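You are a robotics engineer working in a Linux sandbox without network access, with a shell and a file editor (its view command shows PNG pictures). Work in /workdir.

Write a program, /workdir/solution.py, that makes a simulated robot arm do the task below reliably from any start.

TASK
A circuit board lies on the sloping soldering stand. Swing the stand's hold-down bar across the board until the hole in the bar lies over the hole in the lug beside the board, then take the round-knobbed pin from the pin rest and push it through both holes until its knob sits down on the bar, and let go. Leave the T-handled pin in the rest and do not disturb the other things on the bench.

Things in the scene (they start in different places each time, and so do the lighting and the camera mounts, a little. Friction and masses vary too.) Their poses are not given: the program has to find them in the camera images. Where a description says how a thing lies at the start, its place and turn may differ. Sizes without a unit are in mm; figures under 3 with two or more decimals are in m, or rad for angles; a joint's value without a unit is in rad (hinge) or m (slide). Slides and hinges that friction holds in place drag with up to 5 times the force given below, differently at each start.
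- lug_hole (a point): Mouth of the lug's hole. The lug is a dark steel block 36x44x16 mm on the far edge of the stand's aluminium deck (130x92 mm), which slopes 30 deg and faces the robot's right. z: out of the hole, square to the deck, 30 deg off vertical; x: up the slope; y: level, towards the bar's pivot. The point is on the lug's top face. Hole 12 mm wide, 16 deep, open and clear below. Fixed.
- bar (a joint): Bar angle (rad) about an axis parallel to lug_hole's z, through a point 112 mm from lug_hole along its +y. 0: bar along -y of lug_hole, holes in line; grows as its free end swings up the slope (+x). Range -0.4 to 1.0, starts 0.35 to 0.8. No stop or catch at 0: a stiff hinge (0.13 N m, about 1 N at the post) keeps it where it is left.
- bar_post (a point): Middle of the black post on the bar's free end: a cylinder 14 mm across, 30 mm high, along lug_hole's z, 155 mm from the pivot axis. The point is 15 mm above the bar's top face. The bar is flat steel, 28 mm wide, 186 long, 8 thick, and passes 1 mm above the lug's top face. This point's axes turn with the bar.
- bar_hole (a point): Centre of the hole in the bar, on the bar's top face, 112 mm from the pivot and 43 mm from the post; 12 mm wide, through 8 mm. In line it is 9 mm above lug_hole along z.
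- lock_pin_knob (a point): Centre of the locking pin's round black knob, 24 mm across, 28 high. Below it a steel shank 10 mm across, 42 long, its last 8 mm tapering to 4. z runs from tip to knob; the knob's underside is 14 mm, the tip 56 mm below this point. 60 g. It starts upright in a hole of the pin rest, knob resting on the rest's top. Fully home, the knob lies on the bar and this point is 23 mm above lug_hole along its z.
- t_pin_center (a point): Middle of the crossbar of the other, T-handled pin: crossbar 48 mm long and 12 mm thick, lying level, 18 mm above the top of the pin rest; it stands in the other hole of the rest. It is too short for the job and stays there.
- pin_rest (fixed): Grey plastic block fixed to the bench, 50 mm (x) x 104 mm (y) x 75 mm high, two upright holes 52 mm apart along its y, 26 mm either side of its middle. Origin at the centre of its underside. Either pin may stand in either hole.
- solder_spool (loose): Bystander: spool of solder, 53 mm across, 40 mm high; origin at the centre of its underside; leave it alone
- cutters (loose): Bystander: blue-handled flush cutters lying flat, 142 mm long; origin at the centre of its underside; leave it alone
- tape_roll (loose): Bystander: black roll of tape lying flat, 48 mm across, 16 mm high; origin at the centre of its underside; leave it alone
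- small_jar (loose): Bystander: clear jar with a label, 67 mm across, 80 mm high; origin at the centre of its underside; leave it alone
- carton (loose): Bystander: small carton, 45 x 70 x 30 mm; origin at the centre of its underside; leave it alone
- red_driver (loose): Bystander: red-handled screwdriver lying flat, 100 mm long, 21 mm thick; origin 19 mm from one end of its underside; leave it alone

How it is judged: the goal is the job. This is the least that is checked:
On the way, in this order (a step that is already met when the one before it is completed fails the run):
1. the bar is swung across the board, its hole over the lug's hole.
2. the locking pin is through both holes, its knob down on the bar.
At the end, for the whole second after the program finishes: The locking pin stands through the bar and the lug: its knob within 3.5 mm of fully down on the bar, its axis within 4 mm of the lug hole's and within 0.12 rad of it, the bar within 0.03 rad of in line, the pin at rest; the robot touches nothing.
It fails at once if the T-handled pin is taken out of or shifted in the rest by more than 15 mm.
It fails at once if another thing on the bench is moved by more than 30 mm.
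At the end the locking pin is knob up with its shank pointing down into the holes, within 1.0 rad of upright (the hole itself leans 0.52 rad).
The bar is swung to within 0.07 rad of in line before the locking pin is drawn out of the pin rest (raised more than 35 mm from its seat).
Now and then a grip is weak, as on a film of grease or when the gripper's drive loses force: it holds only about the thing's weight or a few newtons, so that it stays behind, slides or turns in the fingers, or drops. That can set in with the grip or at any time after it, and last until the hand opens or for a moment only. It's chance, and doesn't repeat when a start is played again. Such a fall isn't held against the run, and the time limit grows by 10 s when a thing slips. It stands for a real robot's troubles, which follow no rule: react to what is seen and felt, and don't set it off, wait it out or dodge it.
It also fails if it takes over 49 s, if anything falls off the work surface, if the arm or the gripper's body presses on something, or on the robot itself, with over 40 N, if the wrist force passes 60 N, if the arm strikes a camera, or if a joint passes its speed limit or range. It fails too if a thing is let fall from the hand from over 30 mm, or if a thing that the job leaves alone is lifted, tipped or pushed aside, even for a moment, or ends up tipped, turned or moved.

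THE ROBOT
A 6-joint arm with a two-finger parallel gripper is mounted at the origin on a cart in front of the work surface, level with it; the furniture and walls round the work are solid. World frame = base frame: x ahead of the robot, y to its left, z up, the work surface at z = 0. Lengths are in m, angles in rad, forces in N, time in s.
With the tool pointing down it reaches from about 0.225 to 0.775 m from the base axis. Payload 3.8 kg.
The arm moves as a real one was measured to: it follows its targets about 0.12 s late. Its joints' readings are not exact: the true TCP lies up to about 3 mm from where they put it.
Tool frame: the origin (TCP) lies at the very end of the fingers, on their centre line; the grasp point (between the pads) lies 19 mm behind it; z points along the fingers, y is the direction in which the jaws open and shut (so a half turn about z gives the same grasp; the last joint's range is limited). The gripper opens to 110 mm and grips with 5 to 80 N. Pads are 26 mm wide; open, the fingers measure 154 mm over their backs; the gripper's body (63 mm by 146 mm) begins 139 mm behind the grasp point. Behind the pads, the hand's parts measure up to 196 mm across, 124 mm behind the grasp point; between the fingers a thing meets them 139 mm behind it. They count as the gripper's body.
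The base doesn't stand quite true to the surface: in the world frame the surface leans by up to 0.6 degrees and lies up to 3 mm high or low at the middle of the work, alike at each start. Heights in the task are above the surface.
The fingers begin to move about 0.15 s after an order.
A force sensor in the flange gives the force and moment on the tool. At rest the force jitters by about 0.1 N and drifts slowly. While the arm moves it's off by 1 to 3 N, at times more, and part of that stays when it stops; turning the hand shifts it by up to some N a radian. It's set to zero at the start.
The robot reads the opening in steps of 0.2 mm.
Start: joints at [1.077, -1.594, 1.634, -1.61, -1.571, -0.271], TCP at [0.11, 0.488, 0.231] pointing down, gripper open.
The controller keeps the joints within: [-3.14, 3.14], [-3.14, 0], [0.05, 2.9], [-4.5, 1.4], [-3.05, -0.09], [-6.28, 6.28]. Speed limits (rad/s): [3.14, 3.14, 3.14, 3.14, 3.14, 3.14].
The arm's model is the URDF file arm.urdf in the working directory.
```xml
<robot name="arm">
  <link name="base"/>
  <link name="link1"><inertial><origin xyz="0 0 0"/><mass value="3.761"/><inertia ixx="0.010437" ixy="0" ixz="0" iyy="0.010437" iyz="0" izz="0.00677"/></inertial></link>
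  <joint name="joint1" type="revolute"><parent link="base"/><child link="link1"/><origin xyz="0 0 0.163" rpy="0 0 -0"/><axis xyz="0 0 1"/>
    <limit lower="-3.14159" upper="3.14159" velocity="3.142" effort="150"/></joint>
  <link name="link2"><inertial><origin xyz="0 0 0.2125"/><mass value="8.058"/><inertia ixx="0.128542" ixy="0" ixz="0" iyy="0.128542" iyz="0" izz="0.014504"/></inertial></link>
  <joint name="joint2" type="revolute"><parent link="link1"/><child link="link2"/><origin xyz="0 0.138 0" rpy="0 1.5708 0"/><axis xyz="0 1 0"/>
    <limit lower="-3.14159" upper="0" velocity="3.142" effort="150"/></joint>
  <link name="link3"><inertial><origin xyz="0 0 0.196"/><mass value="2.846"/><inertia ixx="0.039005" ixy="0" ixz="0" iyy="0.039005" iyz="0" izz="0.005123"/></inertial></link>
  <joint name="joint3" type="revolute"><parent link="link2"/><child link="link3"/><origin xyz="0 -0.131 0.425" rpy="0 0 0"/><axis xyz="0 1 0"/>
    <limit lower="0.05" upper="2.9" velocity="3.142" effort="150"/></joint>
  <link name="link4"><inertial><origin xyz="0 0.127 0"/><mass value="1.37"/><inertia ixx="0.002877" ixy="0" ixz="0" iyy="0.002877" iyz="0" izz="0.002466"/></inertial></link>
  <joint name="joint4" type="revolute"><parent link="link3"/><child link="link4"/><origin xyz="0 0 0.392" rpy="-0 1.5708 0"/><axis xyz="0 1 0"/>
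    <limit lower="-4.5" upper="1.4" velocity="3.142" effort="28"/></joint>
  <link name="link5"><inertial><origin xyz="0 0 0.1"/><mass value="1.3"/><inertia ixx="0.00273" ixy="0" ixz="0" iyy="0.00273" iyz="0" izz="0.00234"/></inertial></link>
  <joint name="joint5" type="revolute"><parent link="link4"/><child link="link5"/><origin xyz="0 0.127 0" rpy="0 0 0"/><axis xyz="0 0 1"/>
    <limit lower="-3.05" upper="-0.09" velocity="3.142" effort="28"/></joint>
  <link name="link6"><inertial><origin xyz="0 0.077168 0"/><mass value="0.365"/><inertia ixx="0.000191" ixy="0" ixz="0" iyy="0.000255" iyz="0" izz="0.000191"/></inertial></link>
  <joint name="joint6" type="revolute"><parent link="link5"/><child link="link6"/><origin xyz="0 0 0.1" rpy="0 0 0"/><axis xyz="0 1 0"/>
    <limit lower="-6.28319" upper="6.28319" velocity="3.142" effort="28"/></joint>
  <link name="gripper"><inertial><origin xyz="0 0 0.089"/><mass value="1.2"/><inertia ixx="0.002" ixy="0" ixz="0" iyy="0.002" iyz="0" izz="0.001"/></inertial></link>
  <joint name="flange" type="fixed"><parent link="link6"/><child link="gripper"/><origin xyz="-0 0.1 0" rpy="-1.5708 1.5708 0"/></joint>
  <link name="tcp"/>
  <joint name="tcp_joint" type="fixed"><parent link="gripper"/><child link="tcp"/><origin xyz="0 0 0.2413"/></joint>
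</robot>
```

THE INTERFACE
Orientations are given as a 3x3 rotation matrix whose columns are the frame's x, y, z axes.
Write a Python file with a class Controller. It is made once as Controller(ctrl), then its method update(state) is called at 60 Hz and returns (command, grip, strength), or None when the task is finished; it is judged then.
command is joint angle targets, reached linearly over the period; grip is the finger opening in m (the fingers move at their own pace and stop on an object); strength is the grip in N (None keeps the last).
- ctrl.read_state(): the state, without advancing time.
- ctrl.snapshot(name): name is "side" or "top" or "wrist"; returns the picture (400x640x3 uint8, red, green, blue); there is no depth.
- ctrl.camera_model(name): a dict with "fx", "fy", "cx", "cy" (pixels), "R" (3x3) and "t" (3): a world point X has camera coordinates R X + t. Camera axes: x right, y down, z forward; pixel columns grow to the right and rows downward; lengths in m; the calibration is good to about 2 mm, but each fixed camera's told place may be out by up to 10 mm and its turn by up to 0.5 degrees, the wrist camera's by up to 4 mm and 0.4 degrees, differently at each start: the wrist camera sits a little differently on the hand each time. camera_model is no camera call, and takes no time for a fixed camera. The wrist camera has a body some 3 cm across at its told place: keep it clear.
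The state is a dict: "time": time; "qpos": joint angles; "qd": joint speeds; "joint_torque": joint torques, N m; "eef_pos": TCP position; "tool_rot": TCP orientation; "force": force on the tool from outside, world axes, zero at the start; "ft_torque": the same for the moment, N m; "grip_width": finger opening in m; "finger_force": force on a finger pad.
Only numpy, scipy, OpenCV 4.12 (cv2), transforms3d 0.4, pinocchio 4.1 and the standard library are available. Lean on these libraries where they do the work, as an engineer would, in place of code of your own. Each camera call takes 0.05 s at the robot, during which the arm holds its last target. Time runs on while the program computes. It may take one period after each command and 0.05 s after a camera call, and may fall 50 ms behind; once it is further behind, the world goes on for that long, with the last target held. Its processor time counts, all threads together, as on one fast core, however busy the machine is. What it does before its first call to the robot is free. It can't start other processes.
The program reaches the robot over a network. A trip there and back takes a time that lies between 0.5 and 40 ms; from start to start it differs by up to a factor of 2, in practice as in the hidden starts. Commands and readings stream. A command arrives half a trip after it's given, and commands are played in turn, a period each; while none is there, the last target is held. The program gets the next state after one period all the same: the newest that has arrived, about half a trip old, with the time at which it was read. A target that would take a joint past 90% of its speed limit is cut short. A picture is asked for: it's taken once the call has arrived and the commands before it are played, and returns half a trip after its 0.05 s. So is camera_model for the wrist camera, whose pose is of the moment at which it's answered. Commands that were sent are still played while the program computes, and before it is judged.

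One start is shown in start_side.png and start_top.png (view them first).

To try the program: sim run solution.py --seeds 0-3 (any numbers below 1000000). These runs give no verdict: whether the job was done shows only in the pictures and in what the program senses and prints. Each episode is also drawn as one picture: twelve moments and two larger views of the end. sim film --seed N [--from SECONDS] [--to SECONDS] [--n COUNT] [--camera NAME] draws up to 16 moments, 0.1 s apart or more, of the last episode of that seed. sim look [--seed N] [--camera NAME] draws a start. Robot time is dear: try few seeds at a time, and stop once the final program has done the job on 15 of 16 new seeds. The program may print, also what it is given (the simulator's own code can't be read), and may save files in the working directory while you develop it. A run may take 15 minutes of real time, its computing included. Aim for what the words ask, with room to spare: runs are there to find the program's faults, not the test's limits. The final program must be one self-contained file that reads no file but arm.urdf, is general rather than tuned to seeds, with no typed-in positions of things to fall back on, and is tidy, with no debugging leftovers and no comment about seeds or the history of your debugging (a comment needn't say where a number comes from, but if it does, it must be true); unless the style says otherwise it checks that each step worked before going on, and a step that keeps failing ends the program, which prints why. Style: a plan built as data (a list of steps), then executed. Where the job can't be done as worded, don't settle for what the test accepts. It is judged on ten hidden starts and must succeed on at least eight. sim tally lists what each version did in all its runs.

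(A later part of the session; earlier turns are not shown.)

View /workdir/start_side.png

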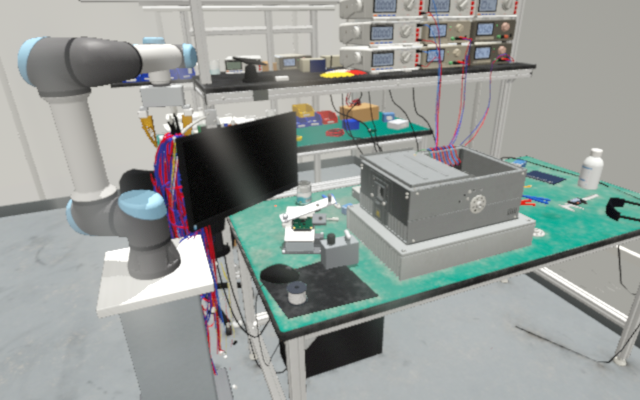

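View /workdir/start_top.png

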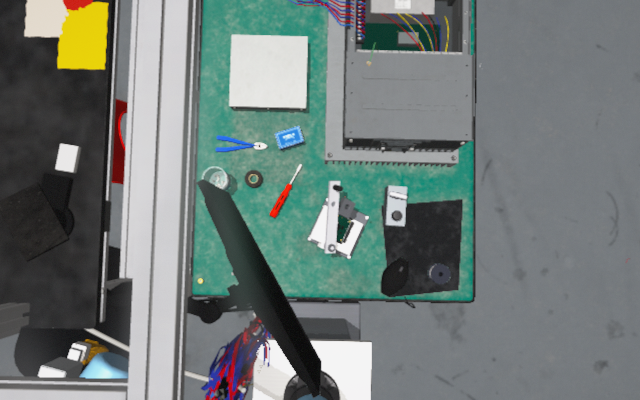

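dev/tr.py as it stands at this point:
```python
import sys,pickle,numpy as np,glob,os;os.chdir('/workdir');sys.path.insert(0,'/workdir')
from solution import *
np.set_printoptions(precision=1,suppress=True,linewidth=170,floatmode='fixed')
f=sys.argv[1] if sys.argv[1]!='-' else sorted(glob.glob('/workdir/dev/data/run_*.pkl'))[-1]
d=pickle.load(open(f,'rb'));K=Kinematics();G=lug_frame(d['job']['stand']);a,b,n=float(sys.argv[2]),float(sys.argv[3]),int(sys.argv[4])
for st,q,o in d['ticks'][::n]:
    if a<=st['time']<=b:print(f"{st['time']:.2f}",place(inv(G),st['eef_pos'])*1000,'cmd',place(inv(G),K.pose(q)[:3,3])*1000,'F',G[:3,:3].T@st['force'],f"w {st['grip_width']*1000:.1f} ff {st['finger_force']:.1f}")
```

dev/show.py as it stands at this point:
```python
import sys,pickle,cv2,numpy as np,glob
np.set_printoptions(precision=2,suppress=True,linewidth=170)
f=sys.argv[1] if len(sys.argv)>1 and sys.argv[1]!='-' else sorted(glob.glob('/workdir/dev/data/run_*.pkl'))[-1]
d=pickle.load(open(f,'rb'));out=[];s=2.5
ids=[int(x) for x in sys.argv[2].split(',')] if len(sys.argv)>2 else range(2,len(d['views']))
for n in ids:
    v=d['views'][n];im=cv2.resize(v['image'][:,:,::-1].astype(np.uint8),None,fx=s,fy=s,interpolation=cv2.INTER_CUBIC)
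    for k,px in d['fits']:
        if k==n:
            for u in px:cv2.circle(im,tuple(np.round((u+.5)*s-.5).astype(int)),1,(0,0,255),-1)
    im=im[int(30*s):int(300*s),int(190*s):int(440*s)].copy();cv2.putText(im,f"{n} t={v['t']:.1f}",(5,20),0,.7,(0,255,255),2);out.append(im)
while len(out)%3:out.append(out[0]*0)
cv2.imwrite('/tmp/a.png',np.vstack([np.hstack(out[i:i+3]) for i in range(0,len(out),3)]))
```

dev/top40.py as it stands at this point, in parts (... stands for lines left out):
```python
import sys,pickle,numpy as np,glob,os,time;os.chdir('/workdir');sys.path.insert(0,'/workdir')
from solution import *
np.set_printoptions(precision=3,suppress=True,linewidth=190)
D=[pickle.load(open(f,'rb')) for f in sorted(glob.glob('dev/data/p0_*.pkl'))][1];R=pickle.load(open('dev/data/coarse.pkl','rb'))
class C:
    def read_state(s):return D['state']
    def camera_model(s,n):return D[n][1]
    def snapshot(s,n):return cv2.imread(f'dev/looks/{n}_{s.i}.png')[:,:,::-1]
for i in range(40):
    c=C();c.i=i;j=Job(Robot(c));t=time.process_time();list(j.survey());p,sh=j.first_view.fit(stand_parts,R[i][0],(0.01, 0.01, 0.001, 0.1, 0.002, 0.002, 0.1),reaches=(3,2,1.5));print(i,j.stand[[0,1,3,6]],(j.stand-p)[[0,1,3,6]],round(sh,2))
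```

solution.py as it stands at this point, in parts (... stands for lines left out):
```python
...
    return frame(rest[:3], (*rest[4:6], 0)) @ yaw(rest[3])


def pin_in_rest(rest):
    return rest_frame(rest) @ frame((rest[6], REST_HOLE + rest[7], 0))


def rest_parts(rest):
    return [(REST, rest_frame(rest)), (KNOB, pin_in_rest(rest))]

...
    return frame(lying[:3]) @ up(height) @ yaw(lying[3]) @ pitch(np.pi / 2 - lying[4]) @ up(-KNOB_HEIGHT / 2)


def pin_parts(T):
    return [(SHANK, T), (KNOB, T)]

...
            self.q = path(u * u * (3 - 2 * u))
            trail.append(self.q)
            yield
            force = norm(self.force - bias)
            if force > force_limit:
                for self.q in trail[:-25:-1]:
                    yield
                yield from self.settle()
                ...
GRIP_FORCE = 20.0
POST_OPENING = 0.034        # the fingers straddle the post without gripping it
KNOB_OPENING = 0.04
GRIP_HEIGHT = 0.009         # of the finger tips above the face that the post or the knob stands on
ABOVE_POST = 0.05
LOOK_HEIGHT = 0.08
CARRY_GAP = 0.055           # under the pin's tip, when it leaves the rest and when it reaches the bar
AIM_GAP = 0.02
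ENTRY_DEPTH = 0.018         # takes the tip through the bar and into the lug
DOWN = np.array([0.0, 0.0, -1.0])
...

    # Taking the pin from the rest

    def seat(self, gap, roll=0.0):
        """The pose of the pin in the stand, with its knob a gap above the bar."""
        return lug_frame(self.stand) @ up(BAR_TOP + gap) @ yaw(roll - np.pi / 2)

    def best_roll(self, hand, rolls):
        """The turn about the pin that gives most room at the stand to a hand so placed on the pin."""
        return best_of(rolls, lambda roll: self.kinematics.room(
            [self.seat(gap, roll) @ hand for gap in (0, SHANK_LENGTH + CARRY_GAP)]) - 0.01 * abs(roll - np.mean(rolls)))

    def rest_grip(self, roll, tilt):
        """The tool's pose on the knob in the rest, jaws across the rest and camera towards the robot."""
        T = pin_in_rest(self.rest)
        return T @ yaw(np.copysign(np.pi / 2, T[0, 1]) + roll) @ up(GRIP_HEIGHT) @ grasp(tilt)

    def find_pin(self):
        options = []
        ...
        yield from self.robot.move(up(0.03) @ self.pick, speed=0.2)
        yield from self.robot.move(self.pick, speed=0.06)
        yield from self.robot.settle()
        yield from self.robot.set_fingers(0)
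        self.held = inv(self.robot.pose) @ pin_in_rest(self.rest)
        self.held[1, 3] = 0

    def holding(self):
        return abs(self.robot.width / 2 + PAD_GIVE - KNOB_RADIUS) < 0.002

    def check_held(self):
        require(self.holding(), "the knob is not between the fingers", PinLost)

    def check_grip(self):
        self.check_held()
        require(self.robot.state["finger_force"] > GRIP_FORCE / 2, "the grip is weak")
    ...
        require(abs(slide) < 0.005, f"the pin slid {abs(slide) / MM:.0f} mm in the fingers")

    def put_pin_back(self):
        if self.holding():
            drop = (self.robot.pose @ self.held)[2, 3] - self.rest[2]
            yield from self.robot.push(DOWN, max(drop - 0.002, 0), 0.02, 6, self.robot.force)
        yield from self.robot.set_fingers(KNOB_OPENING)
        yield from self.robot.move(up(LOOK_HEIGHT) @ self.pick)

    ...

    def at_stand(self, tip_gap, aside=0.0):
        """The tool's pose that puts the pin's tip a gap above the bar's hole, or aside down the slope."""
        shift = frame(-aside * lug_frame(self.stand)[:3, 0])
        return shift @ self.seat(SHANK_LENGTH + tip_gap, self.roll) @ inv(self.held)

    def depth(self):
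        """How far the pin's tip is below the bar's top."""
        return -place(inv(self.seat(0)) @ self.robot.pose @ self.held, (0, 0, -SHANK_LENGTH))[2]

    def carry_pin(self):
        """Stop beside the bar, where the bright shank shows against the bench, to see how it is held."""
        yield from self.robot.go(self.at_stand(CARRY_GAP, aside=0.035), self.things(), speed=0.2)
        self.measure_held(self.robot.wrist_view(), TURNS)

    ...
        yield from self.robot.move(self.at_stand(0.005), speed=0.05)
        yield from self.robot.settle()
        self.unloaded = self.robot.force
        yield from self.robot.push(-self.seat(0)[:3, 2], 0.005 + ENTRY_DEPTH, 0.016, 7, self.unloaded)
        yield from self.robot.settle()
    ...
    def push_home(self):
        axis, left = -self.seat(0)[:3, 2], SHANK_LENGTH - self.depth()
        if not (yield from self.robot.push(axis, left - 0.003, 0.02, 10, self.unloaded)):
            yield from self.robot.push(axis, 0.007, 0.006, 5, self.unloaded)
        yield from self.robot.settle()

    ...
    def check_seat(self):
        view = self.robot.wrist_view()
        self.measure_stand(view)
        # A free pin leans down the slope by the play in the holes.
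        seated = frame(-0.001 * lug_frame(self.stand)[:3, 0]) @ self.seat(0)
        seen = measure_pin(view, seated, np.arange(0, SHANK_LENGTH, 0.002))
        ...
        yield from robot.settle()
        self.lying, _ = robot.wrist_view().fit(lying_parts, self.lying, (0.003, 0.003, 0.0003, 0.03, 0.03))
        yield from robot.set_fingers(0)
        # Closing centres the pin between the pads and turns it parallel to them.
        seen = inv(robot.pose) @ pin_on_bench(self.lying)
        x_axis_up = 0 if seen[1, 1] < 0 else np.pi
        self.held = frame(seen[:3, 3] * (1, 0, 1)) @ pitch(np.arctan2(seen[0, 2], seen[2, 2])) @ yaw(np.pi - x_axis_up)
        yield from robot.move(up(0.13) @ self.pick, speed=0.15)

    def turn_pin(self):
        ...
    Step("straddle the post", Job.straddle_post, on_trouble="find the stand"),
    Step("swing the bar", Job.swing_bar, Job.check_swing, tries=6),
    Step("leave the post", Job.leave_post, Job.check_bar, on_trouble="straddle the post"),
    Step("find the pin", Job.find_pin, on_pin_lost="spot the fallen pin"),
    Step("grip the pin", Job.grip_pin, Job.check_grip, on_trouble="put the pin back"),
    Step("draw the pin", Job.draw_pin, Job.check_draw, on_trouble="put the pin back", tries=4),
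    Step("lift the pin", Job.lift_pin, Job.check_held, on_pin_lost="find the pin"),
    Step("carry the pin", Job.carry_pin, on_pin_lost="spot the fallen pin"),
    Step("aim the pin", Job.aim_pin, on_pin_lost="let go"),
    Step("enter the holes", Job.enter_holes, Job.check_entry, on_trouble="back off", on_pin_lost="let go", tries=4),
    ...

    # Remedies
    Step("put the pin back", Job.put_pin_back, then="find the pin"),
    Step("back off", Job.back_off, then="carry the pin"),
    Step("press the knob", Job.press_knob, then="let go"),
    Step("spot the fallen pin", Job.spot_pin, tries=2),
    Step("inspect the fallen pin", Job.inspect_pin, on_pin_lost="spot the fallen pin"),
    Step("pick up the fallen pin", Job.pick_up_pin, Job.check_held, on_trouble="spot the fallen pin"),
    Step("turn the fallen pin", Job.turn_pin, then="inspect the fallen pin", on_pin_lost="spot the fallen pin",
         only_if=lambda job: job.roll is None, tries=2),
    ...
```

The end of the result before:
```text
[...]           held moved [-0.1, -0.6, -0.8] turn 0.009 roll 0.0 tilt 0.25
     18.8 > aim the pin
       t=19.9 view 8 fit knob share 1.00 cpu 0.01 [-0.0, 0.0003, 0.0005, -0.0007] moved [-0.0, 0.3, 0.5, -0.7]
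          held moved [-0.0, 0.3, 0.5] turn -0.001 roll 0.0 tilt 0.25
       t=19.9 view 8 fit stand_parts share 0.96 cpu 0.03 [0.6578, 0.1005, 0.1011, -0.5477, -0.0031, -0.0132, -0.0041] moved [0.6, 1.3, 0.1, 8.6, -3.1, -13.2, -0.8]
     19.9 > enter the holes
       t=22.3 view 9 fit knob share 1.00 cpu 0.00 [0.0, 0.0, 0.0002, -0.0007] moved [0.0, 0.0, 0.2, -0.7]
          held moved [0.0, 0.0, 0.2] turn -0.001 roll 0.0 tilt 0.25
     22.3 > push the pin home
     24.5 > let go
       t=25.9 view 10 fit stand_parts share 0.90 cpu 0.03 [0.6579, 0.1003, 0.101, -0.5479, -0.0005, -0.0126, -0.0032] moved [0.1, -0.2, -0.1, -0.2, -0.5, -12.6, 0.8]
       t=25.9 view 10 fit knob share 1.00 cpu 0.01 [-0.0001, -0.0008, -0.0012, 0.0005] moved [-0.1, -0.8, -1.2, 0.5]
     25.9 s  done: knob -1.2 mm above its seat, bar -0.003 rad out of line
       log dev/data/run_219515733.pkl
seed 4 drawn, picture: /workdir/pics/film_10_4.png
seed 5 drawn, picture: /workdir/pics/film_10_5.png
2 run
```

```bash
cd /workdir; python3 dev/tr.py dev/data/run_219459582.pkl 13.7 14.7 3;echo; python3 dev/tr.py dev/data/run_219459582.pkl 17.5 18.2 3; echo; python3 dev/tr.py dev/data/run_219474910.pkl 20.6 24.8 8;  python3 dev/tr.py dev/data/run_219474910.pkl 28.5 30.8 8; python3 dev/show.py dev/data/run_219474910.pkl 7,8,9,10,11,12
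cat > dev/t1.py <<'E'
import sys,pickle,numpy as np,glob,os;os.chdir('/workdir');sys.path.insert(0,'/workdir')
from solution import *
import solution as S
np.set_printoptions(precision=3,suppress=True,linewidth=190)
d=pickle.load(open('dev/data/run_219459582.pkl','rb'));K=Kinematics()
class R:kinematics=K
j=Job(R);vars(j).update(d['job']);q0=d['ticks'][-1][1];q1=K.joints(j.at_stand(CARRY_GAP,.035));print(q0,q1)
for s in np.linspace(0,1,11):
    q=q0+s*(q1-q0);print(K.pose(q)[:3,3],K.gap(q),[round(K.gap(q,[t]),3) for t in j.things()])
E
python3 dev/t1.py | sed 's/np.float64//g'
```

View /tmp/a.png

```text
13.74 [-73.5 -89.7  28.3] cmd [-73.5 -89.7  28.3] F [-12.6   1.3   4.1] w 40.0 ff 0.0
13.79 [-73.5 -89.7  28.3] cmd [-73.5 -89.7  28.3] F [-12.9   1.5   4.1] w 40.0 ff 0.0
13.84 [-73.5 -89.7  28.3] cmd [-73.5 -89.7  28.3] F [-12.8   1.3   4.0] w 40.0 ff 0.0
13.89 [-73.5 -89.7  28.3] cmd [-73.5 -89.7  28.3] F [-12.7   1.4   3.8] w 40.0 ff 0.0
13.94 [-73.5 -89.7  28.3] cmd [-73.5 -89.7  28.3] F [-12.7   1.5   4.2] w 33.2 ff 0.0
13.99 [-73.5 -89.7  28.3] cmd [-73.5 -89.7  28.3] F [-12.5   1.4   4.2] w 21.1 ff 19.8
14.04 [-73.5 -89.7  28.3] cmd [-73.5 -89.7  28.3] F [-12.5   1.5   4.0] w 21.1 ff 20.0
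14.09 [-73.5 -89.7  28.3] cmd [-73.5 -89.7  28.3] F [-12.8   1.3   3.9] w 21.1 ff 20.0
14.14 [-73.6 -89.7  28.3] cmd [-73.5 -89.7  28.3] F [-12.7   1.3   3.8] w 21.1 ff 20.0
14.19 [-73.5 -89.7  28.3] cmd [-73.5 -89.7  28.3] F [-12.7   1.3   4.2] w 21.6 ff 5.9
14.24 [-73.6 -89.7  28.3] cmd [-73.5 -89.7  28.3] F [-12.4   1.4   4.1] w 22.4 ff 2.9
14.29 [-73.5 -89.7  28.3] cmd [-73.5 -89.7  28.3] F [-12.5   1.5   3.8] w 22.7 ff 2.6
14.34 [-73.5 -89.7  28.3] cmd [-73.5 -89.7  28.3] F [-12.7   1.5   4.1] w 22.7 ff 2.6
14.39 [-73.6 -89.7  28.3] cmd [-73.5 -89.7  28.3] F [-12.6   1.6   4.0] w 22.7 ff 2.6
14.44 [-73.5 -89.7  28.3] cmd [-73.5 -89.7  28.3] F [-12.5   1.4   4.0] w 22.7 ff 2.6
14.49 [-73.6 -89.7  28.3] cmd [-73.5 -89.7  28.3] F [-12.5   1.5   4.0] w 22.7 ff 2.6
14.54 [-73.5 -89.7  28.3] cmd [-73.5 -89.7  28.3] F [-12.7   1.4   4.1] w 29.5 ff 0.0
14.59 [-73.5 -89.7  28.3] cmd [-73.5 -89.7  28.3] F [-12.6   1.5   3.9] w 36.3 ff 0.0
14.64 [-73.5 -89.7  28.3] cmd [-73.5 -89.7  28.3] F [-12.9   1.3   4.0] w 38.7 ff 0.0
14.69 [-73.5 -89.7  28.3] cmd [-73.5 -89.7  28.4] F [-12.7   1.5   4.2] w 39.6 ff 0.0

17.51 [-73.6 -89.9  29.1] cmd [-73.7 -89.9  28.9] F [-13.3   1.2   4.0] w 40.0 ff 0.0
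17.56 [-73.7 -89.9  28.9] cmd [-73.7 -89.9  28.9] F [-13.4   1.5   4.0] w 40.0 ff 0.0
17.61 [-73.7 -89.9  28.9] cmd [-73.7 -89.9  28.9] F [-12.9   1.7   4.1] w 40.0 ff 0.0
17.66 [-73.7 -89.9  28.9] cmd [-73.7 -89.9  28.9] F [-13.1   1.6   4.1] w 40.0 ff 0.0
17.71 [-73.7 -89.9  28.9] cmd [-73.7 -89.9  28.9] F [-13.4   1.4   4.2] w 40.0 ff 0.0
17.76 [-73.7 -89.9  28.9] cmd [-73.7 -89.9  28.9] F [-13.1   1.5   4.3] w 40.0 ff 0.0
17.81 [-73.7 -89.9  28.8] cmd [-73.7 -89.9  28.9] F [-13.1   1.6   4.0] w 33.2 ff 0.0
17.86 [-73.7 -89.9  28.9] cmd [-73.7 -89.9  28.9] F [-12.6   1.7   3.5] w 19.8 ff 20.4
17.91 [-73.7 -89.9  28.9] cmd [-73.7 -89.9  28.9] F [-13.3   1.6   4.0] w 19.6 ff 20.0
17.96 [-73.7 -89.9  28.9] cmd [-73.7 -89.9  28.9] F [-13.3   1.3   3.9] w 19.6 ff 20.0
18.01 [-73.7 -89.9  28.9] cmd [-73.7 -89.9  28.9] F [-13.1   1.4   4.3] w 19.6 ff 20.0
18.06 [-73.8 -89.9  28.9] cmd [-73.7 -89.9  28.9] F [-13.3   1.3   3.9] w 19.6 ff 20.0
18.11 [-73.7 -89.9  28.9] cmd [-73.3 -89.9  29.5] F [-13.1   1.5   3.9] w 19.6 ff 20.0
18.16 [-73.6 -89.9  29.0] cmd [-72.7 -90.0  30.7] F [-13.6   1.5   3.4] w 19.6 ff 20.0

20.61 [ 1.1  0.1 63.6] cmd [ 1.1  0.1 63.3] F [-1.9  0.1 -0.6] w 21.1 ff 20.0
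20.74 [ 1.0  0.1 62.9] cmd [ 1.1  0.1 61.1] F [-1.8  0.2 -0.2] w 21.1 ff 20.0
20.88 [ 1.1  0.2 61.0] cmd [ 1.1  0.1 59.0] F [-2.6  0.5 -0.5] w 21.1 ff 20.0
21.01 [ 1.1  0.1 58.9] cmd [ 1.1  0.2 56.9] F [-1.3  0.1 -0.8] w 21.1 ff 20.0
21.14 [ 1.1  0.2 56.8] cmd [ 1.1  0.2 54.7] F [-2.0  0.2 -1.0] w 21.1 ff 20.0
21.27 [ 1.1  0.2 54.6] cmd [ 1.1  0.2 52.6] F [-1.4  0.0 -1.1] w 21.1 ff 20.0
21.41 [ 1.1  0.2 52.5] cmd [ 1.1  0.2 50.5] F [-1.8  0.0 -0.6] w 21.1 ff 20.0
21.54 [ 1.1  0.2 50.4] cmd [ 1.1  0.3 48.3] F [-1.5  0.3 -0.7] w 21.1 ff 20.0
21.68 [ 1.1  0.3 48.3] cmd [ 1.1  0.3 46.2] F [-1.5  0.2 -0.6] w 21.1 ff 20.0
21.81 [ 1.1  0.3 46.1] cmd [ 1.1  0.3 44.1] F [-1.3  0.0 -0.2] w 21.1 ff 20.0
21.94 [ 1.1  0.3 44.0] cmd [ 1.1  0.3 41.9] F [-1.8  0.2 -0.7] w 21.1 ff 20.0
22.07 [ 1.1  0.4 41.9] cmd [ 1.1  0.3 40.6] F [-1.5 -0.2 -0.7] w 21.1 ff 20.0
22.21 [ 1.1  0.4 40.7] cmd [ 1.1  0.3 40.6] F [-1.6  0.0 -0.9] w 21.1 ff 20.0
22.40 [ 1.1  0.3 40.4] cmd [ 1.1  0.4 38.6] F [-1.4  0.4 -0.5] w 21.1 ff 20.0
22.53 [ 1.1  0.4 38.4] cmd [ 1.1  0.4 35.9] F [-1.5  0.3 -0.5] w 21.1 ff 20.0
22.67 [ 1.1  0.4 35.8] cmd [ 1.1  0.4 33.3] F [-1.8  0.0 -0.3] w 21.1 ff 20.0
22.80 [ 1.1  0.5 33.1] cmd [ 1.2  0.5 30.6] F [-1.3  0.4 -0.7] w 21.1 ff 20.0
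22.93 [ 1.1  0.5 30.5] cmd [ 1.2  0.5 27.9] F [-0.9 -0.2 -0.6] w 21.1 ff 20.0
23.07 [ 1.1  0.5 27.8] cmd [ 1.2  0.5 25.3] F [-1.1  0.2 -1.0] w 21.1 ff 20.0
23.20 [ 1.1  0.6 25.2] cmd [ 1.2  0.6 22.6] F [-1.2 -0.3 -0.8] w 21.1 ff 20.0
23.33 [ 1.1  0.6 22.5] cmd [ 1.2  0.6 19.9] F [-1.3  0.7 -0.4] w 21.1 ff 20.0
23.47 [ 1.1  0.6 20.1] cmd [ 1.2  0.6 18.9] F [-1.6 -0.0 -0.6] w 21.1 ff 20.0
23.60 [ 1.1  0.7 18.9] cmd [ 1.2  0.6 18.1] F [-1.5  0.1 -0.6] w 21.1 ff 20.0
23.73 [ 1.1  0.7 18.0] cmd [ 1.2  0.6 17.3] F [-1.6  0.2 -0.9] w 21.1 ff 20.0
23.87 [ 1.1  0.6 17.3] cmd [ 1.2  0.6 16.5] F [-1.7  0.3  0.9] w 21.1 ff 20.0
24.00 [ 1.0  0.4 16.9] cmd [ 1.2  0.6 16.1] F [-1.1  1.1  6.8] w 21.1 ff 20.0
24.13 [ 0.9  0.3 16.8] cmd [ 1.2  0.6 16.1] F [-1.5  1.4  8.7] w 21.1 ff 20.0
24.27 [ 1.0  0.3 16.8] cmd [ 1.2  0.6 16.1] F [-1.6  1.7  8.7] w 21.1 ff 20.0
24.40 [ 1.1  0.3 16.6] cmd [ 1.2  0.6 16.1] F [-1.3 -0.1 -0.6] w 26.0 ff 0.0
24.53 [ 1.2  0.6 16.1] cmd [ 1.2  0.6 16.2] F [-1.3  0.3 -0.3] w 35.4 ff 0.0
24.67 [ 1.2  0.7 16.7] cmd [ 1.2  0.6 21.0] F [-1.1  0.2 -0.9] w 35.9 ff 0.0
24.80 [ 1.1  0.7 21.8] cmd [ 1.2  0.5 31.6] F [-1.3 -0.0 -1.8] w 36.1 ff 0.0
28.58 [ 1.2 -0.0 48.9] cmd [ 1.2 -0.2 48.3] F [ 5.6  0.7 -1.0] w 0.4 ff 0.0
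28.72 [ 1.2 -0.1 48.4] cmd [ 1.2 -0.2 48.3] F [ 5.8  0.9 -0.7] w 0.4 ff 0.0
28.85 [ 1.2 -0.2 48.0] cmd [ 1.2 -0.2 46.7] F [ 5.7  0.8 -0.9] w 0.4 ff 0.0
28.98 [ 1.2 -0.2 46.7] cmd [ 1.2 -0.1 45.1] F [ 5.9  0.8 -1.0] w 0.4 ff 0.0
29.12 [ 1.2 -0.1 45.1] cmd [ 1.2 -0.1 43.5] F [ 6.1  0.6 -1.3] w 0.4 ff 0.0
29.25 [ 1.2 -0.1 43.5] cmd [ 1.2 -0.1 41.9] F [ 6.0  1.1 -1.1] w 0.4 ff 0.0
29.38 [ 1.2 -0.1 41.9] cmd [ 1.2 -0.1 40.3] F [ 6.1  1.1 -0.8] w 0.4 ff 0.0
29.52 [ 1.2 -0.1 40.3] cmd [ 1.2 -0.0 38.7] F [ 5.9  0.8 -1.0] w 0.4 ff 0.0
29.65 [ 1.3 -0.0 38.7] cmd [ 1.2 -0.0 37.1] F [ 5.8  0.8 -0.9] w 0.4 ff 0.0
29.78 [ 1.2 -0.0 37.1] cmd [ 1.2  0.0 35.5] F [ 5.8  1.2 -0.8] w 0.4 ff 0.0
29.92 [ 1.2  0.0 35.5] cmd [ 1.2  0.0 33.9] F [ 5.4  0.8 -0.3] w 0.4 ff 0.0
30.05 [ 1.3 -0.0 34.0] cmd [ 1.2  0.1 32.3] F [6.7 1.6 2.1] w 0.4 ff 1.2
30.18 [ 1.5 -0.3 32.7] cmd [ 1.2  0.1 31.3] F [8.9 2.9 8.9] w 0.4 ff 5.1
30.32 [ 1.8 -0.7 32.3] cmd [ 1.3  0.1 31.2] F [10.5  3.3 13.9] w 0.4 ff 7.4
30.45 [ 1.5 -0.6 32.1] cmd [ 1.3  0.1 31.2] F [7.0 1.3 8.2] w 14.7 ff 4.4
30.58 [ 1.4 -0.3 31.6] cmd [ 1.3  0.1 31.2] F [7.1 0.7 3.5] w 34.5 ff 1.9
30.72 [ 1.2  0.1 31.4] cmd [ 1.3  0.1 34.2] F [ 6.3  0.9 -1.5] w 35.9 ff 0.0
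[-0.718 -1.564  1.839 -2.116 -1.332  2.425] [-1.152 -1.743  2.14  -1.781 -0.747  1.684]
[ 0.567 -0.21   0.188] 0.04 [0.04, 0.04, 0.04, 0.04, 0.04]
[ 0.553 -0.204  0.181] 0.04 [0.04, 0.04, 0.04, 0.04, 0.04]
[ 0.541 -0.197  0.175] 0.035369015094231154 [(0.035), (0.035), (0.035), (0.035), (0.035)]
[ 0.53  -0.191  0.171] 0.028920275419610758 [(0.029), (0.029), (0.029), (0.029), (0.029)]
[ 0.52  -0.184  0.168] 0.022513834937329807 [(0.023), (0.023), (0.023), (0.023), (0.023)]
[ 0.512 -0.177  0.167] 0.015992240053866208 [(0.016), (0.016), (0.016), (0.016), (0.016)]
[ 0.506 -0.171  0.168] 0.006352773467167949 [(0.006), (0.006), (0.006), (0.006), (0.006)]
[ 0.5   -0.166  0.17 ] -0.003312108535449887 [(-0.003), (-0.003), (-0.003), (-0.003), (-0.003)]
[ 0.496 -0.162  0.173] -0.014916471720678143 [(-0.015), (-0.015), (-0.015), (-0.015), (-0.015)]
[ 0.493 -0.159  0.178] -0.027759225945217597 [(-0.028), (-0.028), (-0.028), (-0.028), (-0.028)]
[ 0.491 -0.158  0.183] -0.04056303141846912 [(-0.041), (-0.041), (-0.041), (-0.041), (-0.041)]
```

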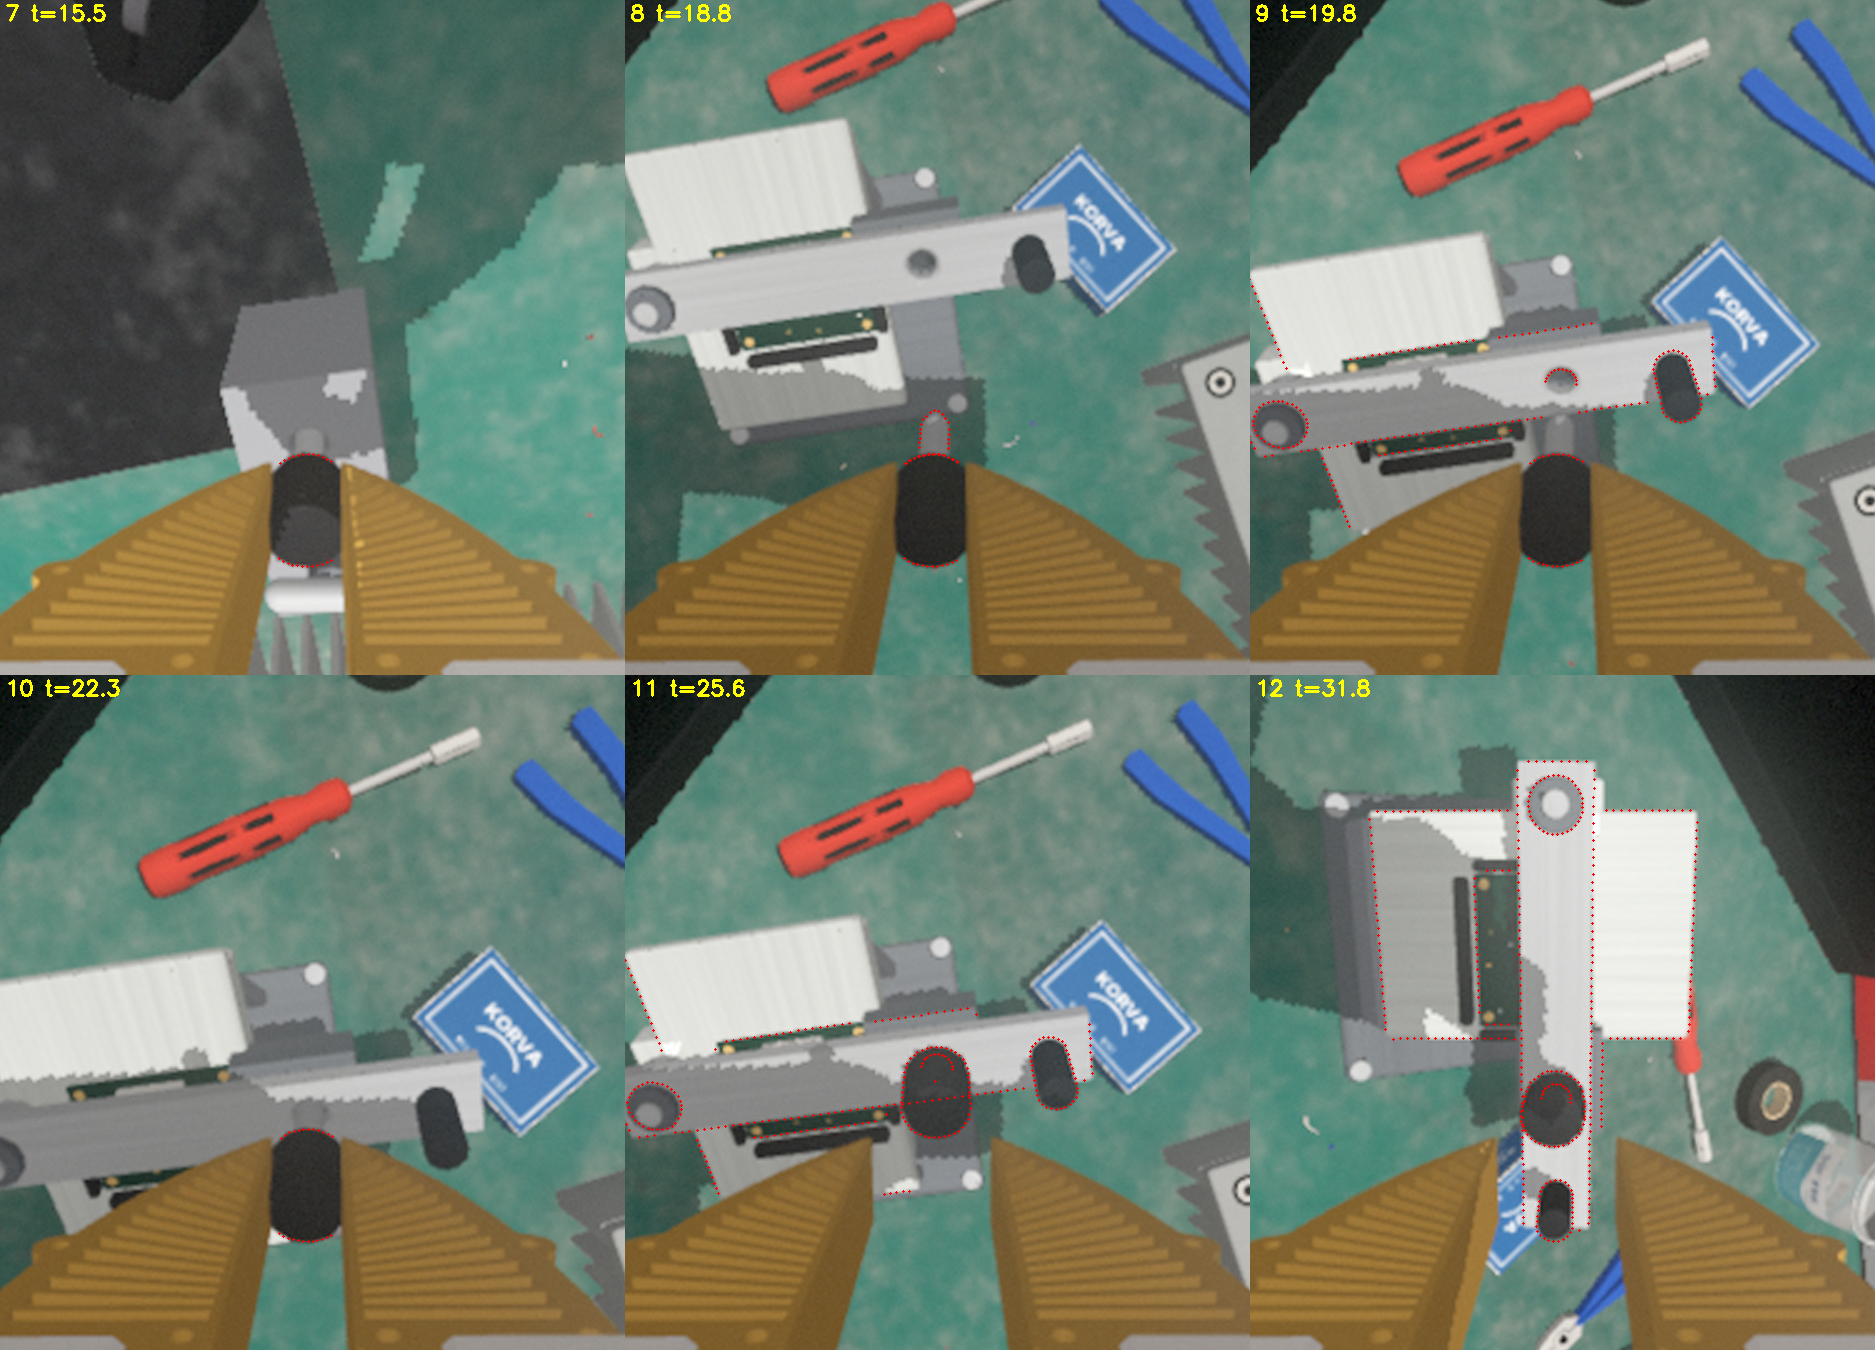

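```bash
cd /workdir; python3 - <<'E'
s=open('solution.py').read()
def rep(a,b):
    global s
    assert s.count(a)==1,(s.count(a),a)
    s=s.replace(a,b)
rep('''def pin_in_rest(rest):
    return rest_frame(rest) @ frame((rest[6], REST_HOLE + rest[7], 0))
''','''def pin_in_rest(rest):
    """The pin's x axis runs along the rest, away from the robot."""
    T = rest_frame(rest) @ frame((rest[6], REST_HOLE + rest[7], 0))
    return T @ yaw(np.copysign(np.pi / 2, T[0, 1]))
''')
rep('''        T = pin_in_rest(self.rest)
        return T @ yaw(np.copysign(np.pi / 2, T[0, 1]) + roll) @ up(GRIP_HEIGHT) @ grasp(tilt)
''','''        return pin_in_rest(self.rest) @ yaw(roll) @ up(GRIP_HEIGHT) @ grasp(tilt)
''')
rep('''        yield from self.robot.set_fingers(0)
        self.held = inv(self.robot.pose) @ pin_in_rest(self.rest)
        self.held[1, 3] = 0
''','''        yield from self.robot.set_fingers(0)
        self.check_held()
        # The pin still sits in the rest, so its height is known and a picture shows the rest of its place.
        tool, gripped = self.robot.pose, between_pads(inv(self.pick) @ pin_in_rest(self.rest))

        def knob(shift):
            return [(KNOB, tool @ gripped @ frame((*shift, 0)))]

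        shift, _ = self.robot.wrist_view().fit(knob, (0, 0), (0.002, 0.001))
        self.held = gripped @ frame((*shift, 0))
''')
rep('''        # Closing centres the pin between the pads and turns it parallel to them.
        seen = inv(robot.pose) @ pin_on_bench(self.lying)
        x_axis_up = 0 if seen[1, 1] < 0 else np.pi
        self.held = frame(seen[:3, 3] * (1, 0, 1)) @ pitch(np.arctan2(seen[0, 2], seen[2, 2])) @ yaw(np.pi - x_axis_up)
''','''        self.held = between_pads(inv(robot.pose) @ pin_on_bench(self.lying))
''')
rep('''def pin_parts(T):''','''def between_pads(T):
    """The pin at T in the tool frame once the jaws have centred it and turned it parallel to the pads.
    Its y axis is then along the jaws, as in grasp()."""
    return frame(T[:3, 3] * (1, 0, 1)) @ pitch(np.arctan2(T[0, 2], T[2, 2])) @ yaw(np.pi)


def pin_parts(T):''')
rep('''            force = norm(self.force - bias)
            if force > force_limit:
''','''            bias += (self.force - bias) * PERIOD / 0.7      # the sensor's zero shifts as the hand turns
            force = norm(self.force - bias)
            if force > force_limit:
''')
rep('''[self.seat(gap, roll) @ hand for gap in (0, SHANK_LENGTH + CARRY_GAP)]) - 0.01 * abs(roll - np.mean(rolls)))''',
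'''[self.seat(*at, roll) @ hand for at in stations]) - 0.01 * abs(roll - np.mean(rolls)))''')
rep('''        return best_of(rolls, lambda roll: self.kinematics.room(
''','''        stations = ((0, 0), (SHANK_LENGTH + AIM_GAP, 0), (SHANK_LENGTH + CARRY_GAP, ASIDE))
        return best_of(rolls, lambda roll: self.kinematics.room(
''')
rep('''    def seat(self, gap, roll=0.0):
        """The pose of the pin in the stand, with its knob a gap above the bar."""
        return lug_frame(self.stand) @ up(BAR_TOP + gap) @ yaw(roll - np.pi / 2)
''','''    def seat(self, gap=0.0, aside=0.0, roll=0.0):
        """The pose of the pin in the stand, or with its knob a gap above the bar and aside down the slope."""
        return lug_frame(self.stand) @ frame((-aside, 0, BAR_TOP + gap)) @ yaw(roll - np.pi / 2)
''')
rep('''        shift = frame(-aside * lug_frame(self.stand)[:3, 0])
        return shift @ self.seat(SHANK_LENGTH + tip_gap, self.roll) @ inv(self.held)
''','''        return self.seat(SHANK_LENGTH + tip_gap, aside, self.roll) @ inv(self.held)
''')
s=s.replace("self.seat(0)","self.seat()")
rep("aside=0.035)","ASIDE)")
rep('''CARRY_GAP = 0.055           # under the pin's tip, when it leaves the rest and when it reaches the bar
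''','''CARRY_GAP = 0.05            # under the pin's tip, when it leaves the rest and when it reaches the bar
ASIDE = 0.03                # the carry ends this far down the slope from the hole
''')
rep('''        seated = frame(-0.001 * lug_frame(self.stand)[:3, 0]) @ self.seat()
''','''        seated = self.seat(aside=0.001)
''')
rep("A free pin leans down the slope","A free pin slides down the slope")
rep("push(axis, 0.007, 0.006, 5,","push(axis, 0.01, 0.006, 5,")
rep("GRIP_HEIGHT = 0.009 ","GRIP_HEIGHT = 0.008 ")
rep('''        if self.holding():
            drop = (self.robot.pose @ self.held)[2, 3] - self.rest[2]
            yield from self.robot.push(DOWN, max(drop - 0.002, 0), 0.02, 6, self.robot.force)
''','''        """Lower the pin back the way it came, if it is still in the fingers, and open them."""
        raised = self.robot.target[2, 3] - self.pick[2, 3]
        if self.holding() and raised > SHANK_LENGTH:
            raised = SHANK_LENGTH + 0.005
            yield from self.robot.move(up(raised) @ self.pick)
        if self.holding():
            yield from self.robot.push(DOWN, raised - 0.002, 0.025, 6, self.robot.force)
''')
rep('''Step("lift the pin", Job.lift_pin, Job.check_held, on_pin_lost="find the pin"),''','''Step("lift the pin", Job.lift_pin, Job.check_grip, on_trouble="put the pin back", on_pin_lost="find the pin"),''')
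open('solution.py','w').write(s)
E
cat > dev/dry.py <<'E'
"""Kinematic dry run: ideal arm, vision replaced by truth. Reports the least clearance on the executed path."""
import sys,pickle,numpy as np,glob,os,time,io,contextlib;os.chdir('/workdir');sys.path.insert(0,'/workdir')
import solution as S
from solution import *
np.set_printoptions(precision=3,suppress=True,linewidth=190)
D=[pickle.load(open(f,'rb')) for f in sorted(glob.glob('dev/data/p0_*.pkl'))][1]
K=Kinematics();SV,SF=View.search,View.fit;CH=S.camera_on_hand
class C:
    def read_state(s):return s.st
    def camera_model(s,n):return D[n][1]
    def snapshot(s,n):return cv2.imread(f'dev/looks/{n}_{s.i}.png')[:,:,::-1]
def episode(i,drop=None,rng=None):
    View.search,View.fit=SV,SF
    c=C();c.i=i;c.st=dict(D['state']);ctl=Controller(c);j=ctl.job;r=ctl.robot;W={'lost':False}
    out=ctl.update(c.st)
    View.search=lambda s,m,g,*a:(np.array(g[len(g)//2],float),1)
    View.fit=lambda s,m,g,*a,**k:(np.array(g,float),1)
    S.measure_pin=lambda v,e,*a:e
    def ms(view,guess=None):
        if j.hand_angle is not None:j.stand[6]=0
    j.measure_stand=ms;View.agreement=lambda *a:1
    View.features=(lambda f:f)(FE)
    def spot(job):
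        r.opening=KNOB_OPENING;yield from r.move(up(.05)@r.target,speed=.2);yield from r.travel(STOOD_BACK,j.things(),speed=.35);j.lying=drop.copy()
    def insp(job):
        ly=j.lying.copy();View.search=lambda s,m,g,*a:(ly.copy(),1);View.mat=lambda s:np.ones((400,640),bool)
        try:yield from INSP(job)
        finally:View.mat=MATF
    def find(job):
        View.features=lambda s:np.full((400,640,2),-1.)
        try:yield from FIND(job)
        finally:View.features=FE
    def carry(job):
        yield from Job.carry_pin(job)
        if drop is not None and not W['lost']:W['lost']=True;raise PinLost('dropped')
    st={s.name:s for s in PLAN};st['spot the fallen pin'].action=spot;st['inspect the fallen pin'].action=insp;st['find the pin'].action=find;st['carry the pin'].action=carry
    t=0;qs=[]
    while out is not None:
        q,o,_=out;t+=PERIOD;qs.append(q);T=K.pose(q);F=np.zeros(3)
        if j.lying is not None and T[2,3]-.013*abs(T[2,0])<.002:F[2]=10
        c.st=dict(c.st,qpos=q,time=t,grip_width=o if o>0 else .021,finger_force=20,force=F);out=ctl.update(c.st)
    qs=np.array(qs);g=[K.gap(q) for q in qs[::4]]
    return j,t,min(g),np.argmin(g)*4/60,np.abs(np.diff(qs,axis=0)).max()*60
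FE,MATF,INSP,FIND=View.features,View.mat,Job.inspect_pin,Job.find_pin
if __name__=='__main__':
  rng=np.random.default_rng(1)
  for i in range(40):
    drop=None
    if len(sys.argv)>1:
        R=pickle.load(open('dev/data/coarse.pkl','rb'))[i];a=np.array([R[1][0],R[1][1]+.045]);b=R[0][:2]+.1*np.array([np.sin(R[0][3]),-np.cos(R[0][3])])
        drop=np.r_[a+(b-a)*rng.uniform(0,1)+rng.normal(0,1,2)*(.035,.015),.002,rng.uniform(-3.14,3.14),rng.choice([0,.19])]
    b=io.StringIO();t0=time.process_time()
    with contextlib.redirect_stdout(b):j,t,g,tg,v=episode(i,drop)
    print(i,j.stand[[0,1,3]],'' if drop is None else drop,f't {t:.1f} gap {g*1000:.0f} at {tg:.1f} vmax {v:.2f}',j.held is not None and 'tilt %.2f'%np.arccos(-j.held[2,2]),j.roll and round(j.roll,2),'|',b.getvalue().strip().split('\n')[-2:][0][8:100] if 'done' not in b.getvalue() else 'done')
E
python3 dev/dry.py
```

```text
0 [ 0.553 -0.09  -0.714]  t 21.2 gap 31 at 6.9 vmax 2.05 tilt 0.35 -0.6 | done
1 [ 0.576  0.084 -0.164]  t 21.1 gap 39 at 8.3 vmax 2.05 tilt 0.35 0.0 | done
2 [ 0.577 -0.034 -0.631]  t 20.7 gap 18 at 7.5 vmax 2.05 tilt 0.35 -0.3 | done
3 [ 0.552  0.006 -0.368]  t 20.1 gap 32 at 6.9 vmax 2.05 tilt 0.35 -0.3 | done
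4 [ 0.55   0.076 -0.639]  t 21.4 gap 38 at 20.5 vmax 2.05 tilt 0.15 0.9 | done
5 [ 0.665  0.115 -0.538]  t 23.1 gap 25 at 4.8 vmax 2.05 tilt 0.25 0.0 | done
6 [ 0.547 -0.024 -0.525]  t 20.9 gap 37 at 20.0 vmax 2.05 tilt 0.35 -0.3 | done
7 [ 0.569  0.044 -0.567]  t 20.9 gap 30 at 8.1 vmax 2.05 tilt 0.15 0.0 | done
8 [ 0.527  0.062 -0.254]  t 21.5 gap 40 at 0.0 vmax 2.05 tilt 0.25 0.0 | done
9 [ 0.564 -0.016 -0.301]  t 20.6 gap 20 at 7.8 vmax 2.05 tilt 0.35 -0.3 | done
10 [ 0.544  0.025 -0.601]  t 20.5 gap 40 at 0.0 vmax 2.05 tilt 0.15 0.0 | done
11 [ 0.569  0.003 -0.712]  t 20.4 gap 26 at 6.9 vmax 2.05 tilt 0.25 0.0 | done
12 [ 0.572  0.036 -0.634]  t 20.6 gap 25 at 7.5 vmax 2.05 tilt 0.15 0.0 | done
13 [ 0.681  0.12  -0.536]  t 23.3 gap 17 at 13.3 vmax 2.05 tilt 0.35 0.3 | done
14 [ 0.541 -0.059 -0.219]  t 20.2 gap 38 at 8.2 vmax 2.05 tilt 0.35 -0.6 | done
15 [ 0.578  0.033 -0.679]  t 21.1 gap 22 at 7.8 vmax 2.05 tilt 0.15 0.0 | done
16 [ 0.557  0.048 -0.506]  t 21.1 gap 38 at 7.9 vmax 2.05 tilt 0.15 0.0 | done
17 [ 0.546  0.007 -0.491]  t 20.3 gap 37 at 13.9 vmax 2.05 tilt 0.25 0.0 | done
18 [ 0.595  0.057 -0.66 ]  t 22.2 gap 24 at 8.7 vmax 2.05 tilt 0.15 0.0 | done
19 [ 0.528  0.022 -0.655]  t 20.2 gap 39 at 19.3 vmax 2.05 tilt 0.15 0.0 | done
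20 [ 0.536 -0.014 -0.402]  t 20.5 gap 36 at 10.1 vmax 2.05 tilt 0.35 -0.6 | done
21 [ 0.51   0.04  -0.689]  t 21.7 gap 32 at 20.9 vmax 2.05 tilt 0.15 -1.2 | done
22 [ 0.584  0.063 -0.36 ]  t 21.2 gap 28 at 8.4 vmax 2.05 tilt 0.35 0.0 | done
23 [ 0.579 -0.019 -0.678]  t 20.6 gap 17 at 7.5 vmax 2.05 tilt 0.25 0.0 | done
24 [ 0.626  0.068 -0.432]  t 21.9 gap 21 at 8.7 vmax 2.05 tilt 0.35 0.0 | done
25 [ 0.605  0.085 -0.524]  t 20.8 gap 35 at 8.0 vmax 2.05 tilt 0.25 0.3 | done
26 [ 0.565 -0.002 -0.316]  t 20.7 gap 20 at 7.9 vmax 2.05 tilt 0.35 -0.3 | done
27 [ 0.546 -0.039 -0.558]  t 20.9 gap 40 at 8.1 vmax 2.05 tilt 0.35 -0.6 | done
28 [ 0.586  0.042 -0.67 ]  t 20.5 gap 18 at 7.9 vmax 2.05 tilt 0.15 0.0 | done
29 [ 0.492 -0.018 -0.567]  t 20.3 gap 40 at 0.0 vmax 2.05 tilt 0.35 -1.2 | done
30 [ 0.553 -0.041 -0.41 ]  t 20.8 gap 32 at 8.4 vmax 2.05 tilt 0.35 -0.6 | done
31 [ 0.553 -0.039 -0.464]  t 20.9 gap 30 at 7.4 vmax 2.05 tilt 0.35 -0.6 | done
32 [ 0.571 -0.017 -0.534]  t 20.7 gap 20 at 7.6 vmax 2.05 tilt 0.35 -0.3 | done
33 [ 0.543  0.031 -0.565]  t 21.0 gap 40 at 0.0 vmax 2.05 tilt 0.15 0.0 | done
34 [ 0.579 -0.028 -0.318]  t 20.6 gap 10 at 8.2 vmax 2.05 tilt 0.35 -0.3 | done
35 [ 0.53   0.063 -0.193]  t 20.6 gap 40 at 0.0 vmax 2.05 tilt 0.25 0.0 | done
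36 [ 0.559  0.046 -0.491]  t 21.4 gap 38 at 8.6 vmax 2.05 tilt 0.25 0.0 | done
37 [ 0.544  0.022 -0.343]  t 20.3 gap 35 at 19.4 vmax 2.05 tilt 0.35 0.0 | done
38 [ 0.527  0.007 -0.376]  t 21.1 gap 40 at 0.0 vmax 2.05 tilt 0.25 -0.3 | done
39 [ 0.546 -0.058 -0.524]  t 20.5 gap 27 at 11.0 vmax 2.05 tilt 0.35 -0.6 | done
```

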